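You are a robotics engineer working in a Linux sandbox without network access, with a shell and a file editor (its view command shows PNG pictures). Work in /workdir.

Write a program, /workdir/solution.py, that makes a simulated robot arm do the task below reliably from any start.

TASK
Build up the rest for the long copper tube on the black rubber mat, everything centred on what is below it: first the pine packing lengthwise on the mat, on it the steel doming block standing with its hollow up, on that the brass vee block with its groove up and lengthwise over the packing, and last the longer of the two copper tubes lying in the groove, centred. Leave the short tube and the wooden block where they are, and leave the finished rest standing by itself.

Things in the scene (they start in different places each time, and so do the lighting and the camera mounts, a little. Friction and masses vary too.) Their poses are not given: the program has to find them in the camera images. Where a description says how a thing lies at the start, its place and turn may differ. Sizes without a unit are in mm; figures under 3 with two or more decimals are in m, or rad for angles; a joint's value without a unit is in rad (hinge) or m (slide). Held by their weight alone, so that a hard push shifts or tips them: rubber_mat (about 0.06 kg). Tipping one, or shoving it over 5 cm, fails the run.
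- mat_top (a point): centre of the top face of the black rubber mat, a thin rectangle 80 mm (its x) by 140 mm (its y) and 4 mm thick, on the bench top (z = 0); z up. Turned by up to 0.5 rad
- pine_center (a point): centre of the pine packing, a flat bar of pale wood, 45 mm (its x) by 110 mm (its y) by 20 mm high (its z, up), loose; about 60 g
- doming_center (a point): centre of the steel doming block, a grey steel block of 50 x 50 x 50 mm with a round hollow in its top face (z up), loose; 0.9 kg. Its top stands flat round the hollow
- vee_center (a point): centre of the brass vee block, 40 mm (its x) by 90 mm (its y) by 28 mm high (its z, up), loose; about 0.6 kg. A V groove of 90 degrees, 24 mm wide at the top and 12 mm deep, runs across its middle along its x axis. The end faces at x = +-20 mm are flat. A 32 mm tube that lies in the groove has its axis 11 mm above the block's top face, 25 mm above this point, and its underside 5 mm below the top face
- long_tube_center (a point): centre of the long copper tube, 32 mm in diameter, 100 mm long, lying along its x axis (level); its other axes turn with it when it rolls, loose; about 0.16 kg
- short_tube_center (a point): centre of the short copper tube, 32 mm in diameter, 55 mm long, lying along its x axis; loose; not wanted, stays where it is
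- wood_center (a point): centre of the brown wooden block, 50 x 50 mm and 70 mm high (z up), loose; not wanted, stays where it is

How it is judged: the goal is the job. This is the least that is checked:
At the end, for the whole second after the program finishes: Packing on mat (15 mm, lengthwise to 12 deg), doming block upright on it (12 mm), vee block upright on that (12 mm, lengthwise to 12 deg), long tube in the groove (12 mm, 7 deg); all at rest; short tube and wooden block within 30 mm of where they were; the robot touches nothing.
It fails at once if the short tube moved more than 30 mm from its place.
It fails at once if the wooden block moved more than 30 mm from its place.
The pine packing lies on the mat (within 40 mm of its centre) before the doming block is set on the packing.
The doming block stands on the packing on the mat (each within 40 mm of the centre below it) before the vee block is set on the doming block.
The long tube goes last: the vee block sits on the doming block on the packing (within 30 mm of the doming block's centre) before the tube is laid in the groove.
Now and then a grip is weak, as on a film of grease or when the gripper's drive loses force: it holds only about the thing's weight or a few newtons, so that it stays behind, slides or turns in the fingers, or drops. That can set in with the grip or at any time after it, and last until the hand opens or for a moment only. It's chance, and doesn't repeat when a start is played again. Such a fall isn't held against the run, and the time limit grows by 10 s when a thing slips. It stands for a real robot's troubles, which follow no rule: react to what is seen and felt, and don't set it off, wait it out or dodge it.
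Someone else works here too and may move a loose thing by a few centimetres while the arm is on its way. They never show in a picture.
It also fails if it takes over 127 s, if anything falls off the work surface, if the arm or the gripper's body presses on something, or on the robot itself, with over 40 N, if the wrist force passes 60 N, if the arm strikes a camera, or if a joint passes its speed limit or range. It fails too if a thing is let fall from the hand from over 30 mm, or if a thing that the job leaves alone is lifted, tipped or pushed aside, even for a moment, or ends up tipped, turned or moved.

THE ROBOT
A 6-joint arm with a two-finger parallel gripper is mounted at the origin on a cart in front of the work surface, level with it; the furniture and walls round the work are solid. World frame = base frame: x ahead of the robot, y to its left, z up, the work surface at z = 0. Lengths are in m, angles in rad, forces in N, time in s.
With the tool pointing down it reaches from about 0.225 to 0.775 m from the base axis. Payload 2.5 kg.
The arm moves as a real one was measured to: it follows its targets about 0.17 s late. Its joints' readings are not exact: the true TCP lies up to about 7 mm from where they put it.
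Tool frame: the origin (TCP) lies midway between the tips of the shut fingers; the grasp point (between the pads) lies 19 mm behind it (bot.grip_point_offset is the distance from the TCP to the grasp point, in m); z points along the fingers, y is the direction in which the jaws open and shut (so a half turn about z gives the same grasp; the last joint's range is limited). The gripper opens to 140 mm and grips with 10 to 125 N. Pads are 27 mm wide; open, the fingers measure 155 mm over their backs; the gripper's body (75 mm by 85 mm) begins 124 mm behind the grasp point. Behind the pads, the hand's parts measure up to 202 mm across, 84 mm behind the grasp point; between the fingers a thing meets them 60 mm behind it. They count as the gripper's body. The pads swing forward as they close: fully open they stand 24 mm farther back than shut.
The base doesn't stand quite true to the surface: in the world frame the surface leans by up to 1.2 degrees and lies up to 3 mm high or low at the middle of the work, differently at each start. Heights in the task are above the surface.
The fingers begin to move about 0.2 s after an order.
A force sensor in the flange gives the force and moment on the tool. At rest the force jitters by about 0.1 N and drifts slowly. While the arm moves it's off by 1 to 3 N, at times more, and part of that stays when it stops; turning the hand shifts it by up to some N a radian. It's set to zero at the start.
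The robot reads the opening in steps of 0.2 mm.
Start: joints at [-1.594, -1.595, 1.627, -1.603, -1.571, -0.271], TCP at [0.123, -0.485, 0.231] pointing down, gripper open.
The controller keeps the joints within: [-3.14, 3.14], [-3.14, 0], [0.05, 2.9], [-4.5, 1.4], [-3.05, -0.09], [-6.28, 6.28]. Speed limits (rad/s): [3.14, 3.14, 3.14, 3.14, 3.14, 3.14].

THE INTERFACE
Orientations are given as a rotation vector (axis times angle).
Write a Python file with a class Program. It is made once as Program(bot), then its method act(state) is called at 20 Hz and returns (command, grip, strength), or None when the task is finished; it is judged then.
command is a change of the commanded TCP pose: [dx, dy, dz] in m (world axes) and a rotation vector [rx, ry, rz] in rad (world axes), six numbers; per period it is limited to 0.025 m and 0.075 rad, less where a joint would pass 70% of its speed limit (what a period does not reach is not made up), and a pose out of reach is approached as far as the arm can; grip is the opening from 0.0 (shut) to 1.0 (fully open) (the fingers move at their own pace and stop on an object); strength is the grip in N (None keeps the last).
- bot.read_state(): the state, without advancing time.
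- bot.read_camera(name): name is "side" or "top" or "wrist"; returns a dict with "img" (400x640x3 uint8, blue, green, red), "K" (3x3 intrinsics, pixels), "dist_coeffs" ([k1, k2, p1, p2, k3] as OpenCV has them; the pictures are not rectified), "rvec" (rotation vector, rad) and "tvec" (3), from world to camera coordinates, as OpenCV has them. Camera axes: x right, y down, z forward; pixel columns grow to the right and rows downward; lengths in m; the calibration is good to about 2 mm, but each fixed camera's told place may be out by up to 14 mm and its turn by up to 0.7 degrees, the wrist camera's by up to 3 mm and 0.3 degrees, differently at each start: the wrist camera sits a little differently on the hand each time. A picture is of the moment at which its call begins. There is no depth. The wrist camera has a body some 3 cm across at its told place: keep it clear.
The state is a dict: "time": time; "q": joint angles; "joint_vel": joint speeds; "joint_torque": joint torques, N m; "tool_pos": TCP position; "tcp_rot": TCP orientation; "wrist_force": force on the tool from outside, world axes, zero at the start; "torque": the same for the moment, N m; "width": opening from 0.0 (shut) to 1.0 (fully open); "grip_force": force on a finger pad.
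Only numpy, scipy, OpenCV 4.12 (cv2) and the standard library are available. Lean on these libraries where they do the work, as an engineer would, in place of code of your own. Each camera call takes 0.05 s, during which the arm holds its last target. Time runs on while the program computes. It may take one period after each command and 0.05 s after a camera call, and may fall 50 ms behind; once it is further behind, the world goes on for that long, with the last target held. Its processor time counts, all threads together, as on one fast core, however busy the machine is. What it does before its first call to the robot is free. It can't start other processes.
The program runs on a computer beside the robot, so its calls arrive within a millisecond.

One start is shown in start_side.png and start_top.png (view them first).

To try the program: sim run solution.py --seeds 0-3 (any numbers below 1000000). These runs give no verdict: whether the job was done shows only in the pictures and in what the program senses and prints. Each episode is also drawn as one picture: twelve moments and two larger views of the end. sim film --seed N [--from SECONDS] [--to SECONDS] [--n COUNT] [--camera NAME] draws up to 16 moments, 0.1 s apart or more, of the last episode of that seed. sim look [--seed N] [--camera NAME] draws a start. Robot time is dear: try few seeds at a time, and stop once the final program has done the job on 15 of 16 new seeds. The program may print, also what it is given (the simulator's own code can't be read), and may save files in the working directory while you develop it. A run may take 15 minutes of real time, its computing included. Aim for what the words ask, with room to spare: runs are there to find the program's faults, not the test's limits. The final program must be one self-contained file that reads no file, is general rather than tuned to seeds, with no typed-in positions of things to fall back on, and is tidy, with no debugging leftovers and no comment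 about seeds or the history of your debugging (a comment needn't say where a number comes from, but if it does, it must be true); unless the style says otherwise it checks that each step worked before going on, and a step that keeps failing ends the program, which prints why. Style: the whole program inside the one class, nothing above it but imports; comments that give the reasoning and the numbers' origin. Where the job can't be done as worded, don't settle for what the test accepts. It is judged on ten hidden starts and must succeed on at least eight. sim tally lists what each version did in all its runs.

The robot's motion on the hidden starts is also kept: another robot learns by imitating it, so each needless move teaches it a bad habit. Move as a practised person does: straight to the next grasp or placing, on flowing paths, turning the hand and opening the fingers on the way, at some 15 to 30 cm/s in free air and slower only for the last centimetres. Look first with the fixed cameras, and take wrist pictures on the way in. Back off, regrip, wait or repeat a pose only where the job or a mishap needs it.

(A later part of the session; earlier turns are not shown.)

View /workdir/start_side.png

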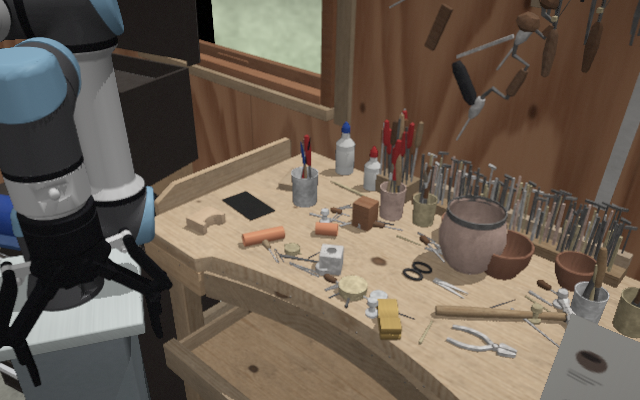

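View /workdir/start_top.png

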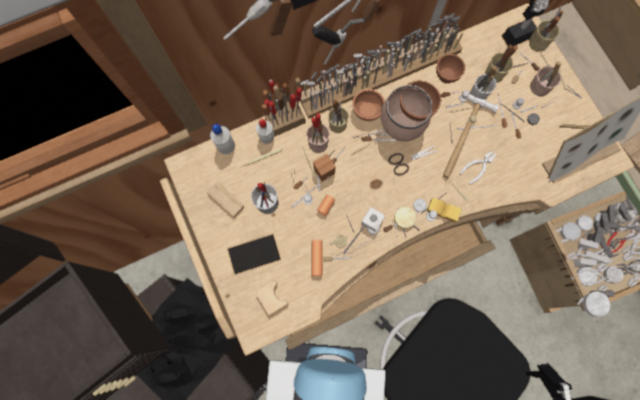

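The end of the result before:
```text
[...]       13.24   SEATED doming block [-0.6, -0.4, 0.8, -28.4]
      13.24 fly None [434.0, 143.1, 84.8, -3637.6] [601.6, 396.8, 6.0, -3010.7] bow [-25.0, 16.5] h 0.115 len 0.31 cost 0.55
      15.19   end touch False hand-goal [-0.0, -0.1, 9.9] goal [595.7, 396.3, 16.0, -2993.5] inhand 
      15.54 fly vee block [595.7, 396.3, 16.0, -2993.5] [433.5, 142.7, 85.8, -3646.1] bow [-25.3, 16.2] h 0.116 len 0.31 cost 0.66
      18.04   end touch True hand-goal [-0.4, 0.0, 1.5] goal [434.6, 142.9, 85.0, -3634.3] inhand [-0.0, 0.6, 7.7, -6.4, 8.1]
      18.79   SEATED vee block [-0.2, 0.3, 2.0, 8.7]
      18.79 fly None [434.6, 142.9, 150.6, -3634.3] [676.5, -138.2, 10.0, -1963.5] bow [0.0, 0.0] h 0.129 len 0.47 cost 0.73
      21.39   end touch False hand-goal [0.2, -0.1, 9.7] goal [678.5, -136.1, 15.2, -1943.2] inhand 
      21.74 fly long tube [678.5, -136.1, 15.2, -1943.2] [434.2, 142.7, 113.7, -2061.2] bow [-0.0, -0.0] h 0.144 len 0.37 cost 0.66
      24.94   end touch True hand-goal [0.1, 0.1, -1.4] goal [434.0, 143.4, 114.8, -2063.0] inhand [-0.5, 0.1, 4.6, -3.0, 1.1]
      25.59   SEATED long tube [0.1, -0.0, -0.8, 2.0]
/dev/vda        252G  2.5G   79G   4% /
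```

View /workdir/pics/film_24_0.png

```bash
cd /workdir; cat > dev/show.py <<'E'
import sys
exec(open('dev/tfit.py').read().split("if __name__")[0].replace("open('dev/part_head.py').read()+open('dev/part_see.py').read()","open('solution.py').read()"))
import glob
def load(s):
    L=pickle.load(open(f'data/r{s}/run_log.pkl','rb')); P=[]
    for f in sorted(glob.glob(f'data/r{s}/run_pics*')): P+=pickle.load(open(f,'rb'))
    return L,P
if __name__=='__main__':
    s=sys.argv[1]; t0,t1=float(sys.argv[2]),float(sys.argv[3]); L,P=load(s); p=Program(None)
    if 'f' in sys.argv[4]:
      for k,t,n,g,r in L['fits']:
        if t0<=t<=t1: print(f'{t:.2f}',n,P[k].hand.round(3),'None' if r is None else f'{(r.pose*1e3).round(1)} sight {r.in_sight:.2f} match {r.matched:.2f}')
    if 's' in sys.argv[4]:
      for st,tg,op,ih in L['steps']:
        if t0<=st['time']<=t1: print(f"{st['time']:.2f}",(st['tool_pos']*1e3).round(1),(tg*1e3).round(1),f"w {st['width']*140:.1f} g {st['grip_force']:.1f}",st['wrist_force'].round(1),st['torque'].round(2),'' if ih is None else (ih*1e3).round(1))
    if 'p' in sys.argv[4]:
      V=[v for v in P if t0<=v.time<=t1]; V=[V[int(i)] for i in np.linspace(0,len(V)-1,min(20,len(V)))]; ims=[]
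      for v in V:
        im=v.img.copy(); im[v.free==0,0]=np.minimum(im[v.free==0,0].astype(int)+50,255)
        for k,t,n,g,r in L['fits']:
            if k==v.n and r:
                a,e,_,o=p.edge_pieces(v,n,r.pose)[:4]
                for m in p.project(v,p.to_world(r.pose,(a+e)/2)): cv2.circle(im,tuple(np.int32(np.round(m)).tolist()),1,(0,255,0) if r.matched>.7 else (0,0,255),-1)
        im=im[20:380,130:540].copy(); cv2.putText(im,f'{v.time:.2f}',(5,20),0,.7,(255,0,0),2); ims.append(im)
      while len(ims)%5: ims.append(ims[0]*0)
      cv2.imwrite('pics/c.png',np.vstack([np.hstack(ims[i:i+5]) for i in range(0,len(ims),5)]))
E
python3 dev/show.py 0 3.3 7.5 sf;  python3 dev/show.py 0 11.8 13.1 s; python3 dev/show.py 0 24.3 25.6 s; python3 dev/show.py 0 4 26 p
```

View /workdir/pics/c.png

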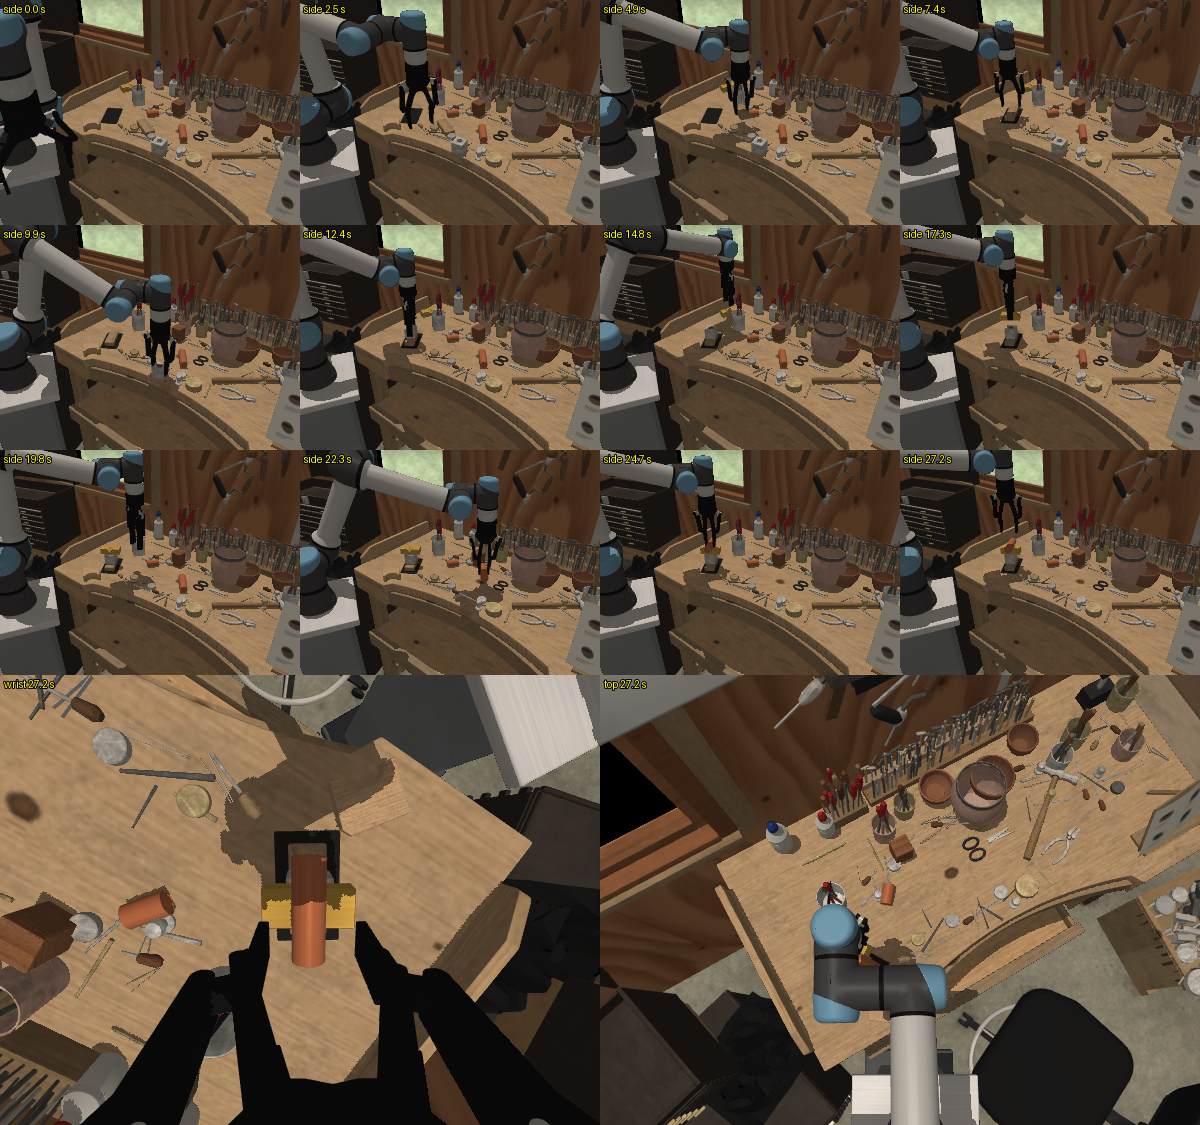

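```text
3.54 packing [ 0.546 -0.024  0.054 -1.522] [ 547.1  -21.8   13.3 1617.5] sight 1.00 match 1.00
4.34 packing [ 0.547 -0.022  0.008 -1.523] [  547.4   -21.5    13.7 -1528.5    -0.4] sight 0.53 match 1.00
4.59 packing [ 0.547 -0.022  0.031 -1.523] [  547.4   -21.5    37.1 -1527.9    -6.9] sight 0.53 match 1.00
4.84 packing [ 0.541 -0.012  0.073 -1.556] [  541.7   -12.     78.4 -1563.4     6.5] sight 0.53 match 1.00
5.09 packing [ 0.517  0.026  0.089 -1.681] [  517.1    26.1    94.5 -1683.7     1.4] sight 0.53 match 1.00
5.09 mat [ 0.517  0.026  0.089 -1.681] None
5.09 mat [ 0.517  0.026  0.089 -1.681] None
5.34 packing [ 0.482  0.081  0.09  -1.862] [  481.8    81.1    96.2 -1866.1    -7.8] sight 0.59 match 1.00
5.34 mat [ 0.482  0.081  0.09  -1.862] [ 432.7  146.9    2.7 1083.9] sight 0.33 match 1.00
5.34 mat [ 0.482  0.081  0.09  -1.862] [ 432.3  147.     2.5 1090.9] sight 0.30 match 1.00
5.59 packing [ 0.449  0.127  0.079 -2.005] [  450.1   126.8    84.8 -2020.2     7.1] sight 0.53 match 1.00
5.59 mat [ 0.449  0.127  0.079 -2.005] [ 433.1  146.7    4.  1093.4] sight 0.40 match 1.00
5.84 packing [ 0.434  0.145  0.043 -2.04 ] [  434.8   144.7    49.5 -2053.8    -3.3] sight 0.53 match 1.00
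5.84 mat [ 0.434  0.145  0.043 -2.04 ] [ 433.9  146.2    8.6 1091. ] sight 0.47 match 1.00
7.04 packing [ 0.433  0.146  0.014 -2.041] [  433.5   146.4    19.5 -2045.7] sight 1.00 match 1.00
7.04 packing [ 0.433  0.146  0.014 -2.041] [  433.5   146.4    19.5 -2045.9] sight 1.00 match 1.00
7.29 packing [ 0.433  0.146  0.037 -2.041] [  433.7   146.3    19.2 -2044.9] sight 1.00 match 1.00
3.39 [540.1 -30.9  82.3] [  547.3   -22.3    42.9 -1520.8] w 75.1 g 0.0 [ 1.1  0.3 -0.5] [ 0.12 -0.12  0.01] 
3.44 [543.1 -27.6  73.5] [  547.3   -22.3    35.2 -1520.8] w 75.1 g 0.0 [1.6 0.3 1.4] [ 0.09 -0.14 -0.  ] 
3.49 [545.1 -25.4  63.9] [  547.3   -22.3    25.7 -1520.8] w 75.1 g 0.0 [ 1.5  0.7 -0.2] [ 0.07 -0.12 -0.  ] 
3.54 [546.1 -24.1  54.3] [  547.2   -22.     18.6 -1522.9] w 75.1 g 0.0 [ 1.6 -0.2 -1. ] [ 0.05 -0.09  0.  ] 
3.64 [546.8 -22.8  37.3] [  547.2   -22.     15.  -1522.9] w 75.1 g 0.0 [ 0.6 -0.4 -1.9] [ 0.01 -0.05 -0.  ] 
3.69 [547.  -22.6  31.1] [  547.2   -22.     12.1 -1522.9] w 75.1 g 0.0 [ 1.1 -0.5 -0.2] [ 0.01 -0.09  0.01] 
3.74 [547.1 -22.3  25.6] [  547.2   -22.      9.7 -1522.9] w 75.1 g 0.0 [ 0.7 -0.5 -0.4] [ 0.01 -0.06  0.  ] 
3.79 [547.1 -22.2  20.8] [  547.2   -22.      7.8 -1522.9] w 75.1 g 0.0 [ 1.1 -0.6 -0.2] [ 0.01 -0.06 -0.  ] 
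3.84 [547.1 -22.1  16.8] [  547.2   -22.      7.  -1522.9] w 75.1 g 0.0 [ 1.  -0.3 -0.2] [ 0.02 -0.06 -0.  ] 
3.89 [547.1 -22.   13.7] [  547.2   -22.      7.  -1522.9] w 75.1 g 0.0 [ 1.2 -0.1 -0.6] [ 0.   -0.08 -0.  ] 
3.94 [547.1 -22.   11.1] [  547.2   -22.      7.  -1522.9] w 75.1 g 0.0 [ 0.7  0.1 -0.9] [ 0.01 -0.06 -0.01] 
3.99 [547.1 -22.    9.4] [  547.2   -22.      7.  -1522.9] w 75.1 g 0.0 [ 1.   0.3 -0.1] [ 0.01 -0.05 -0.01] 
4.04 [547.1 -22.    8.3] [  547.2   -22.      7.  -1522.9] w 75.1 g 0.0 [ 1.1  0.1 -0. ] [ 0.01 -0.06 -0.  ] 
4.09 [547.1 -22.    7.7] [  547.2   -22.      7.  -1522.9] w 65.2 g 0.0 [ 1.   0.1 -0.2] [-0.   -0.06 -0.  ] 
4.14 [547.1 -22.    7.4] [  547.2   -22.      7.  -1522.9] w 52.7 g 0.0 [ 0.8 -0.4 -0.3] [ 0.01 -0.06  0.  ] 
4.19 [547.4 -22.    7.5] [  547.2   -22.      8.5 -1522.9] w 43.6 g 31.2 [ 3.  -1.7  3.4] [-0.25 -0.53 -0.  ] [-0.1  0.   6.   0.   0. ]
4.24 [547.5 -22.    7.5] [  547.2   -22.     11.5 -1522.9] w 43.6 g 31.7 [0.4 0.1 5.4] [0.11 0.2  0.  ] [-0.1  0.   6.   0.   0. ]
4.29 [547.3 -22.    7.6] [  547.2   -22.     19.4 -1522.9] w 43.6 g 31.2 [ 0.9 -0.  -1.4] [ 0.   -0.07  0.  ] [-0.1  0.   6.   0.   0. ]
4.34 [547.1 -21.9   8.2] [  547.2   -22.     30.7 -1522.9] w 43.6 g 31.2 [ 0.8 -0.3 -2.1] [ 0.01 -0.06  0.  ] [-0.2  0.1  5.8 -2.2 -0.2]
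4.44 [547.1 -21.9  13.8] [  547.2   -22.     39.7 -1522.9] w 43.6 g 31.2 [ 1.5 -0.5 -1.3] [-0.  -0.1  0. ] [-0.2  0.1  5.8 -2.2 -0.2]
4.49 [546.9 -21.9  17.8] [  547.2   -22.     49.7 -1522.9] w 43.6 g 31.2 [ 0.9  0.1 -2.9] [ 0.01 -0.04  0.01] [-0.2  0.1  5.8 -2.2 -0.2]
4.54 [546.9 -21.9  23.8] [  545.4   -19.1    64.6 -1532.3] w 43.6 g 31.2 [ 1.2  0.3 -2.3] [ 0.01 -0.06  0.01] [-0.2  0.1  5.8 -2.2 -0.2]
4.59 [547.1 -21.9  31.4] [  541.7   -13.5    76.1 -1551.1] w 43.6 g 31.2 [ 1.6 -0.5 -2.7] [-0.03 -0.1  -0.  ] [-0.3  0.2  5.7 -3.3 -2.8]
4.69 [546.7 -20.8  49.9] [  538.4    -8.4    81.8 -1567.8] w 43.6 g 31.2 [ 1.3 -1.3  0.2] [-0.06 -0.16 -0.  ] [-0.3  0.2  5.7 -3.3 -2.8]
4.74 [545.7 -19.2  57.9] [  534.4    -2.1    86.1 -1588.7] w 43.6 g 31.2 [ 1.6 -1.7 -1.2] [-0.12 -0.12  0.  ] [-0.3  0.2  5.7 -3.3 -2.8]
4.79 [543.8 -16.4  65.9] [  526.4    10.2    89.8 -1629.5] w 43.6 g 31.2 [ 1.3 -1.3 -1. ] [-0.09 -0.13  0.  ] [-0.3  0.2  5.7 -3.3 -2.8]
4.84 [541.3 -12.3  73. ] [  516.6    25.3    90.  -1678.8] w 43.6 g 31.2 [ 2.  -1.6 -0.3] [-0.17 -0.17  0.01] [-0.3  0.3  5.6 -4.9  0.9]
4.94 [533.5  -0.1  83.4] [  509.3    36.7    90.  -1716.2] w 43.6 g 31.2 [ 2.1 -0.6  0.4] [-0.01 -0.09  0.  ] [-0.3  0.3  5.6 -4.9  0.9]
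4.99 [529.1   6.7  86.3] [  501.9    48.     90.  -1753.6] w 43.6 g 31.2 [ 3.4 -2.2 -0.1] [-0.21 -0.22  0.01] [-0.3  0.3  5.6 -4.9  0.9]
5.04 [523.4  15.6  88. ] [  490.9    65.     90.  -1809.9] w 43.6 g 31.2 [ 2.1 -2.2 -0.9] [-0.11 -0.17 -0.  ] [-0.3  0.3  5.6 -4.9  0.9]
5.09 [516.8  25.8  88.9] [  480.     82.1    90.  -1867.8] w 43.6 g 31.2 [ 2.2 -1.7 -1.6] [-0.15 -0.18  0.  ] [-0.4  0.3  5.6 -4.1  1.1]
5.19 [502.4  48.3  89.8] [  472.7    93.4    90.  -1905.9] w 43.6 g 31.2 [ 1.8 -1.7 -1.1] [ 0.08 -0.05 -0.01] [-0.4  0.3  5.6 -4.1  1.1]
5.24 [495.9  58.3  89.9] [  465.6   104.6    90.  -1943.3] w 43.6 g 31.2 [ 3.3 -2.9 -0.8] [-0.14 -0.18  0.  ] [-0.4  0.3  5.6 -4.1  1.1]
5.29 [488.8  69.5  90. ] [  456.3   119.     86.6 -1991.7] w 43.6 g 31.2 [ 3.2 -2.1 -1.2] [-0.05 -0.14  0.  ] [-0.4  0.3  5.6 -4.1  1.1]
5.34 [481.5  80.9  90. ] [  447.4   130.1    79.9 -2019.8] w 43.6 g 31.2 [ 3.1 -2.  -0.2] [-0.07 -0.14 -0.01] [-0.3  0.3  5.8 -3.9 -2.5]
5.44 [467.2 103.2  88.5] [  441.8   135.6    73.9 -2028.5] w 43.6 g 31.2 [ 2.1 -0.7 -0.1] [ 0.13 -0.04 -0.  ] [-0.3  0.3  5.8 -3.9 -2.5]
5.49 [461.4 111.9  86.7] [  437.4   140.     66.4 -2035.3] w 43.6 g 31.2 [ 3.6 -2.3  0.8] [-0.02 -0.18 -0.  ] [-0.3  0.3  5.8 -3.9 -2.5]
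5.54 [455.3 120.1  83.3] [  433.5   144.8    51.7 -2047.4] w 43.6 g 31.2 [ 3.2 -1.4  0.2] [ 0.05 -0.11  0.  ] [-0.3  0.3  5.8 -3.9 -2.5]
5.59 [449.5 127.2  78.5] [  432.7   146.6    40.8 -2042.3] w 43.6 g 31.2 [ 2.  -1.1  0.7] [ 0.03 -0.06  0.  ] [-0.2  0.4  6.  -8.6  1.4]
5.69 [440. 138.  64.] [  432.7   146.6    35.4 -2042.3] w 43.6 g 31.2 [ 2.6 -1.3 -0.8] [0.07 0.02 0.  ] [-0.2  0.4  6.  -8.6  1.4]
5.74 [437.2 141.2  57. ] [  432.7   146.6    30.9 -2042.3] w 43.6 g 31.2 [ 3.5 -1.7  0.2] [ 0.04 -0.08 -0.  ] [-0.2  0.4  6.  -8.6  1.4]
5.79 [435.4 143.5  49.9] [  432.7   146.6    25.4 -2042.3] w 43.6 g 31.2 [ 3.5 -2.4 -0.6] [ 0.04 -0.1   0.02] [-0.2  0.4  6.  -8.6  1.4]
5.84 [434.2 144.8  43.3] [  433.3   146.2    22.1 -2041. ] w 43.6 g 31.2 [ 3.9 -2.3 -1.3] [ 0.   -0.12  0.  ] [ -0.2   0.5   6.1 -10.5  -0.5]
5.94 [433.  146.   32.5] [  433.3   146.2    20.4 -2041. ] w 43.6 g 31.2 [ 3.7 -2.  -1.7] [-0.04 -0.11 -0.  ] [ -0.2   0.5   6.1 -10.5  -0.5]
5.99 [433.  146.2  28.9] [  433.3   146.2    19.1 -2041. ] w 43.6 g 31.2 [ 3.8 -1.3 -1.1] [-0.02 -0.15  0.02] [ -0.2   0.5   6.1 -10.5  -0.5]
6.04 [433.  146.2  25.9] [  433.3   146.2    18.  -2041. ] w 43.6 g 31.2 [ 3.7 -2.2 -0.9] [-0.05 -0.14  0.01] [ -0.2   0.5   6.1 -10.5  -0.5]
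6.09 [433.1 146.2  23.4] [  433.3   146.2    17.  -2041. ] w 43.6 g 31.2 [ 3.8 -2.  -1.3] [-0.05 -0.16  0.01] [ -0.2   0.5   6.1 -10.5  -0.5]
6.14 [433.2 146.2  21.5] [  433.3   146.2    16.3 -2041. ] w 43.6 g 31.2 [ 3.4 -2.  -0.8] [-0.05 -0.16  0.01] [ -0.2   0.5   6.1 -10.5  -0.5]
6.19 [433.2 146.2  19.9] [  433.3   146.2    15.7 -2041. ] w 43.6 g 31.2 [ 3.5 -2.4 -1.2] [-0.06 -0.15  0.  ] [ -0.2   0.5   6.1 -10.5  -0.5]
6.24 [433.2 146.2  18.5] [  433.3   146.2    15.1 -2041. ] w 43.6 g 31.2 [ 3.2 -1.9 -1.1] [-0.05 -0.16  0.  ] [ -0.2   0.5   6.1 -10.5  -0.5]
6.29 [433.2 146.2  17.5] [  433.3   146.2    14.5 -2041. ] w 43.6 g 31.2 [ 3.3 -2.5 -0.9] [-0.05 -0.15  0.01] [ -0.2   0.5   6.1 -10.5  -0.5]
6.34 [433.2 146.2  16.6] [  433.3   146.2    13.9 -2041. ] w 43.6 g 31.2 [ 3.7 -2.  -0.9] [-0.04 -0.16  0.02] [ -0.2   0.5   6.1 -10.5  -0.5]
6.39 [433.2 146.2  15.9] [  433.3   146.2    13.3 -2041. ] w 43.6 g 31.2 [ 3.6 -2.4 -0.7] [-0.05 -0.15  0.01] [ -0.2   0.5   6.1 -10.5  -0.5]
6.44 [433.3 146.2  15.2] [  433.3   146.2    12.7 -2041. ] w 43.6 g 31.2 [ 3.4 -1.9 -0.9] [-0.06 -0.16  0.01] [ -0.2   0.5   6.1 -10.5  -0.5]
6.49 [433.3 146.2  14.5] [  433.3   146.2    12.1 -2041. ] w 43.6 g 31.2 [ 3.5 -2.  -1. ] [-0.06 -0.16  0.01] [ -0.2   0.5   6.1 -10.5  -0.5]
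6.54 [433.3 146.2  13.9] [  433.3   146.2    11.5 -2041. ] w 43.6 g 31.2 [ 3.3 -2.1 -0.6] [-0.04 -0.15  0.01] [ -0.2   0.5   6.1 -10.5  -0.5]
6.59 [433.3 146.2  13.3] [  433.3   146.2    10.9 -2041. ] w 43.6 g 31.4 [ 3.1 -2.3  0.4] [-0.1  -0.04  0.02] [ -0.2   0.5   6.1 -10.5  -0.5]
6.64 [433.3 146.1  12.8] [  433.3   146.2    12.8 -2041. ] w 43.6 g 32.8 [-3.3 -4.8 18. ] [-0.37  2.4   0.1 ] 
6.69 [433.4 146.1  12.7] [  433.3   146.2    12.8 -2041. ] w 43.6 g 34.2 [-10.8  -5.5  34.3] [-0.57  5.15  0.08] 
6.74 [433.4 146.1  12.8] [  433.3   146.2    12.8 -2041. ] w 43.6 g 33.5 [-8.5 -5.  25.9] [-0.49  4.21  0.08] 
6.79 [433.5 146.2  12.9] [  433.3   146.2    12.8 -2041. ] w 43.6 g 32.2 [-0.7 -3.4 11. ] [-0.1   1.34  0.11] 
6.84 [433.5 146.2  12.9] [  433.3   146.2    12.8 -2041. ] w 43.6 g 31.9 [ 0.2 -3.1  7.9] [-0.08  0.89  0.12] 
6.89 [433.4 146.2  12.8] [  433.3   146.2    14.3 -2041. ] w 53.5 g 0.0 [ 3.4 -2.2  0.5] [-0.03 -0.13  0.01] 
6.94 [433.4 146.2  12.8] [  433.3   146.2    17.3 -2041. ] w 65.8 g 0.0 [ 3.3 -1.9 -0. ] [-0.05 -0.14  0.01] 
6.99 [433.3 146.2  13. ] [  433.3   146.2    25.2 -2041. ] w 74.6 g 0.0 [ 3.7 -1.8 -0.2] [-0.05 -0.14  0.01] 
7.04 [433.2 146.2  14. ] [  433.3   146.2    36.5 -2041. ] w 74.9 g 0.0 [ 3.4 -2.  -0.7] [-0.05 -0.14  0.02] 
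7.14 [433.3 146.2  19.6] [  433.3   146.2    45.5 -2041. ] w 75.1 g 0.0 [ 3.7 -1.9 -0. ] [-0.04 -0.18  0.01] 
7.19 [433.1 146.2  23.7] [  433.3   146.2    54.8 -2041. ] w 75.1 g 0.0 [ 3.6 -1.9 -1.3] [-0.04 -0.13  0.01] 
7.24 [433.2 146.2  29.7] [  433.3   146.2    66.  -2041. ] w 75.1 g 0.0 [ 3.9 -1.8 -1.8] [-0.04 -0.14  0.02] 
7.29 [433.3 146.2  37.2] [  433.3   146.2    73.8 -2041. ] w 75.1 g 0.0 [ 2.9 -2.1 -1.5] [-0.06 -0.14  0.01] 
7.39 [433.8 146.3  53.6] [  433.8   144.8    80.5 -2042.9] w 75.1 g 0.0 [ 3.5 -1.8  1.4] [-0.05 -0.18  0.01] 
7.44 [433.7 146.2  60.1] [  434.7   141.9    88.7 -2046.7] w 75.1 g 0.0 [ 3.1 -1.5 -0.8] [-0.05 -0.13  0.01] 
7.49 [433.7 146.   66.6] [  437.1   134.4   100.4 -2056.6] w 75.1 g 0.0 [ 3.2 -1.3 -0. ] [ 0.02 -0.13  0.01] 
11.84 [443.7 115.9  88.3] [  434.4   142.4    62.6 -3630. ] w 48.4 g 61.4 [  2.4 -10.1  -7.7] [-0.12 -0.16  0.09] [-0.1  0.  11.2 17.5 12.8]
11.89 [440.9 123.5  82.5] [  434.    143.1    57.3 -3637.6] w 48.4 g 61.4 [  2.9 -10.4  -9.1] [-0.11 -0.09  0.09] [-0.1  0.  11.3 19.9 13.1]
11.99 [436.5 135.   70.6] [  434.    143.1    54.7 -3637.6] w 48.4 g 61.4 [  1.9  -8.8 -10.2] [0.03 0.04 0.08] [-0.1  0.  11.3 19.9 13.1]
12.04 [435.2 138.4  66. ] [  434.    143.1    52.5 -3637.6] w 48.4 g 61.4 [ 2.1 -9.5 -9.2] [-0.06 -0.12  0.08] [-0.1  0.  11.3 19.9 13.1]
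12.09 [434.5 140.4  61.9] [  434.    143.1    49.9 -3637.6] w 48.4 g 61.4 [ 2.8 -9.6 -9.2] [-0.15 -0.12  0.08] [-0.1  0.  11.3 19.9 13.1]
12.14 [434.  141.6  58.3] [  434.    143.1    49.2 -3637.6] w 48.4 g 61.4 [  2.5 -10.2  -9.6] [-0.23 -0.11  0.09] [-0.1  0.  11.3 19.9 13.1]
12.19 [433.7 142.3  55.3] [  434.    143.1    48.  -3637.6] w 48.4 g 61.4 [  2.5 -10.4  -9.4] [-0.27 -0.18  0.09] [-0.1  0.  11.3 19.9 13.1]
12.24 [433.5 142.6  52.8] [  434.    143.1    47.  -3637.6] w 48.4 g 61.4 [  2.3 -10.1  -9.5] [-0.29 -0.14  0.09] [-0.1  0.  11.3 19.9 13.1]
12.29 [433.4 142.9  50.8] [  434.    143.1    46.2 -3637.6] w 48.4 g 61.4 [  2.1 -10.3  -9.2] [-0.31 -0.17  0.08] [-0.1  0.  11.3 19.9 13.1]
12.34 [433.4 143.   49.3] [  434.    143.1    45.5 -3637.6] w 48.4 g 61.4 [  2.4 -10.3  -8.9] [-0.3  -0.17  0.09] [-0.1  0.  11.3 19.9 13.1]
12.39 [433.4 143.   47.9] [  434.    143.1    44.9 -3637.6] w 48.4 g 61.4 [  2.3 -10.4  -9. ] [-0.33 -0.15  0.1 ] [-0.1  0.  11.3 19.9 13.1]
12.44 [433.4 143.   46.9] [  434.    143.1    44.3 -3637.6] w 48.4 g 61.4 [  2.1 -10.   -8.9] [-0.31 -0.16  0.09] [-0.1  0.  11.3 19.9 13.1]
12.49 [433.4 143.1  46. ] [  434.    143.1    43.7 -3637.6] w 48.4 g 61.4 [  2.6 -10.2  -8.6] [-0.32 -0.18  0.09] [-0.1  0.  11.3 19.9 13.1]
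12.54 [433.4 143.1  45.2] [  434.    143.1    43.1 -3637.6] w 48.4 g 61.4 [  2.6 -10.5  -8.9] [-0.32 -0.17  0.08] [-0.1  0.  11.3 19.9 13.1]
12.59 [433.4 143.1  44.5] [  434.    143.1    42.5 -3637.6] w 48.4 g 61.4 [  2.3 -10.2  -8.9] [-0.32 -0.17  0.1 ] [-0.1  0.  11.3 19.9 13.1]
12.64 [433.6 143.1  44.1] [  434.    143.1    44.1 -3637.6] w 48.4 g 62.9 [ -0.2 -11.2   5.6] [-0.31  0.69  0.14] 
12.69 [434.1 143.1  44. ] [  434.    143.1    44.1 -3637.6] w 48.4 g 63.6 [ -1.6 -11.9  12.7] [-0.33  1.13  0.16] 
12.74 [434.3 143.1  44. ] [  434.    143.1    44.1 -3637.6] w 48.4 g 63.4 [ -0.8 -11.6  10.2] [-0.28  0.97  0.15] 
12.79 [434.3 143.1  44.1] [  434.    143.1    44.1 -3637.6] w 48.4 g 62.8 [  1.3 -10.8   4.9] [-0.19  0.3   0.12] 
12.84 [434.3 143.2  44.1] [  434.    143.1    44.1 -3637.6] w 48.4 g 62.5 [  2.5 -10.7   2.2] [-0.14 -0.13  0.09] 
12.89 [434.  143.1  44. ] [  434.    143.1    48.5 -3637.6] w 58.3 g 0.0 [  2.3 -10.6   0. ] [-0.32 -0.09  0.09] 
12.99 [434.  143.1  44.1] [  434.    143.1    52.5 -3637.6] w 79.5 g 0.0 [  2.6 -10.8   0.1] [-0.35 -0.13  0.09] 
13.04 [433.9 143.1  44.8] [  434.    143.1    58.1 -3637.6] w 80.0 g 0.0 [  2.6 -10.7  -0.5] [-0.35 -0.12  0.11] 
13.09 [433.9 143.1  46.7] [  434.    143.1    69.8 -3637.6] w 80.0 g 0.0 [  2.5 -10.3  -1. ] [-0.34 -0.12  0.09] 
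24.34 [434.4 142.8 122.7] [  434.    143.4   117.9 -2063. ] w 29.6 g 34.8 [ 3.6 -2.8 -1.3] [-0.04 -0.15  0.02] [-0.5  0.1  4.6 -3.   1.1]
24.39 [434.2 143.1 121.3] [  434.    143.4   117.3 -2063. ] w 29.6 g 34.8 [ 3.5 -2.1 -1.4] [-0.05 -0.16  0.01] [-0.5  0.1  4.6 -3.   1.1]
24.44 [434.  143.2 120.1] [  434.    143.4   116.7 -2063. ] w 29.6 g 34.8 [ 3.2 -2.4 -1.4] [-0.06 -0.14  0.01] [-0.5  0.1  4.6 -3.   1.1]
24.49 [434.  143.3 119. ] [  434.    143.4   116.1 -2063. ] w 29.6 g 34.8 [ 3.5 -2.1 -1.6] [-0.05 -0.15  0.01] [-0.5  0.1  4.6 -3.   1.1]
24.54 [433.9 143.3 118.2] [  434.    143.4   115.5 -2063. ] w 29.6 g 34.8 [ 3.5 -2.  -1.5] [-0.05 -0.15  0.02] [-0.5  0.1  4.6 -3.   1.1]
24.59 [433.9 143.3 117.4] [  434.    143.4   114.9 -2063. ] w 29.6 g 34.8 [ 3.8 -1.8 -0.7] [-0.05 -0.16  0.01] [-0.5  0.1  4.6 -3.   1.1]
24.64 [433.9 143.4 116.8] [  434.    143.4   114.3 -2063. ] w 29.6 g 34.8 [ 3.5 -1.9 -1.5] [-0.04 -0.15  0.01] [-0.5  0.1  4.6 -3.   1.1]
24.69 [433.9 143.4 116.1] [  434.    143.4   113.7 -2063. ] w 29.6 g 34.8 [ 3.3 -1.9 -1.3] [-0.04 -0.15  0.02] [-0.5  0.1  4.6 -3.   1.1]
24.74 [433.9 143.4 115.5] [  434.    143.4   113.1 -2063. ] w 29.6 g 34.8 [ 3.  -2.4 -1.3] [-0.05 -0.16  0.01] [-0.5  0.1  4.6 -3.   1.1]
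24.79 [433.9 143.4 114.9] [  434.    143.4   112.5 -2063. ] w 29.6 g 34.8 [ 3.2 -2.3 -1.3] [-0.04 -0.15  0.01] [-0.5  0.1  4.6 -3.   1.1]
24.84 [433.8 143.4 114.3] [  434.    143.4   111.9 -2063. ] w 29.6 g 35.0 [ 2.8 -1.2  0.8] [0.17 0.26 0.02] [-0.5  0.1  4.6 -3.   1.1]
24.89 [433.8 143.5 113.7] [  434.    143.4   111.3 -2063. ] w 29.6 g 35.0 [ 2.2 -1.2  0.7] [0.17 0.27 0.01] [-0.5  0.1  4.6 -3.   1.1]
24.94 [434.1 143.5 113.4] [  434.    143.4   113.4 -2063. ] w 29.6 g 35.9 [ 0.3 -1.9 12.4] [0.03 1.05 0.01] 
24.99 [434.4 143.5 113.3] [  434.    143.4   113.4 -2063. ] w 29.6 g 36.5 [-1.3 -2.5 19.5] [-0.02  1.5   0.01] 
25.04 [434.5 143.5 113.4] [  434.    143.4   113.4 -2063. ] w 29.6 g 36.1 [-0.1 -2.4 14.8] [0.01 1.18 0.02] 
25.09 [434.4 143.5 113.5] [  434.    143.4   113.4 -2063. ] w 29.6 g 35.6 [ 1.5 -1.6  8.4] [0.11 0.58 0.  ] 
25.14 [434.3 143.5 113.5] [  434.    143.4   113.4 -2063. ] w 29.6 g 35.3 [ 2.7 -1.9  5.4] [0.17 0.14 0.01] 
25.19 [434.1 143.4 113.4] [  434.    143.4   116.8 -2063. ] w 39.5 g 0.0 [ 3.6 -2.1 -0.4] [-0.05 -0.14  0.01] 
25.24 [434.  143.4 113.4] [  434.    143.4   123.6 -2063. ] w 52.0 g 0.0 [ 3.5 -2.4 -0.1] [-0.06 -0.15  0.01] 
25.34 [433.9 143.4 114.9] [  434.    143.4   129.6 -2063. ] w 61.9 g 0.0 [ 3.3 -2.  -0.6] [-0.04 -0.15  0.01] 
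25.39 [433.8 143.4 116.7] [  434.    143.4   137.1 -2063. ] w 62.1 g 0.0 [ 3.6 -2.3 -1.3] [-0.05 -0.15  0.01] 
25.44 [433.8 143.4 120.1] [  434.    143.4   151.7 -2063. ] w 62.1 g 0.0 [ 3.4 -2.  -1.5] [-0.04 -0.14  0.  ] 
25.49 [433.8 143.4 124.9] [  434.    143.4   164.9 -2063. ] w 62.1 g 0.0 [ 4.2 -1.7 -1.4] [-0.05 -0.15  0.01] 
25.59 [434.2 143.4 139.3] [  434.    143.4   171.8 -2063. ] w 62.1 g 0.0 [ 4.3 -2.4  0.1] [-0.05 -0.18  0.01]
```

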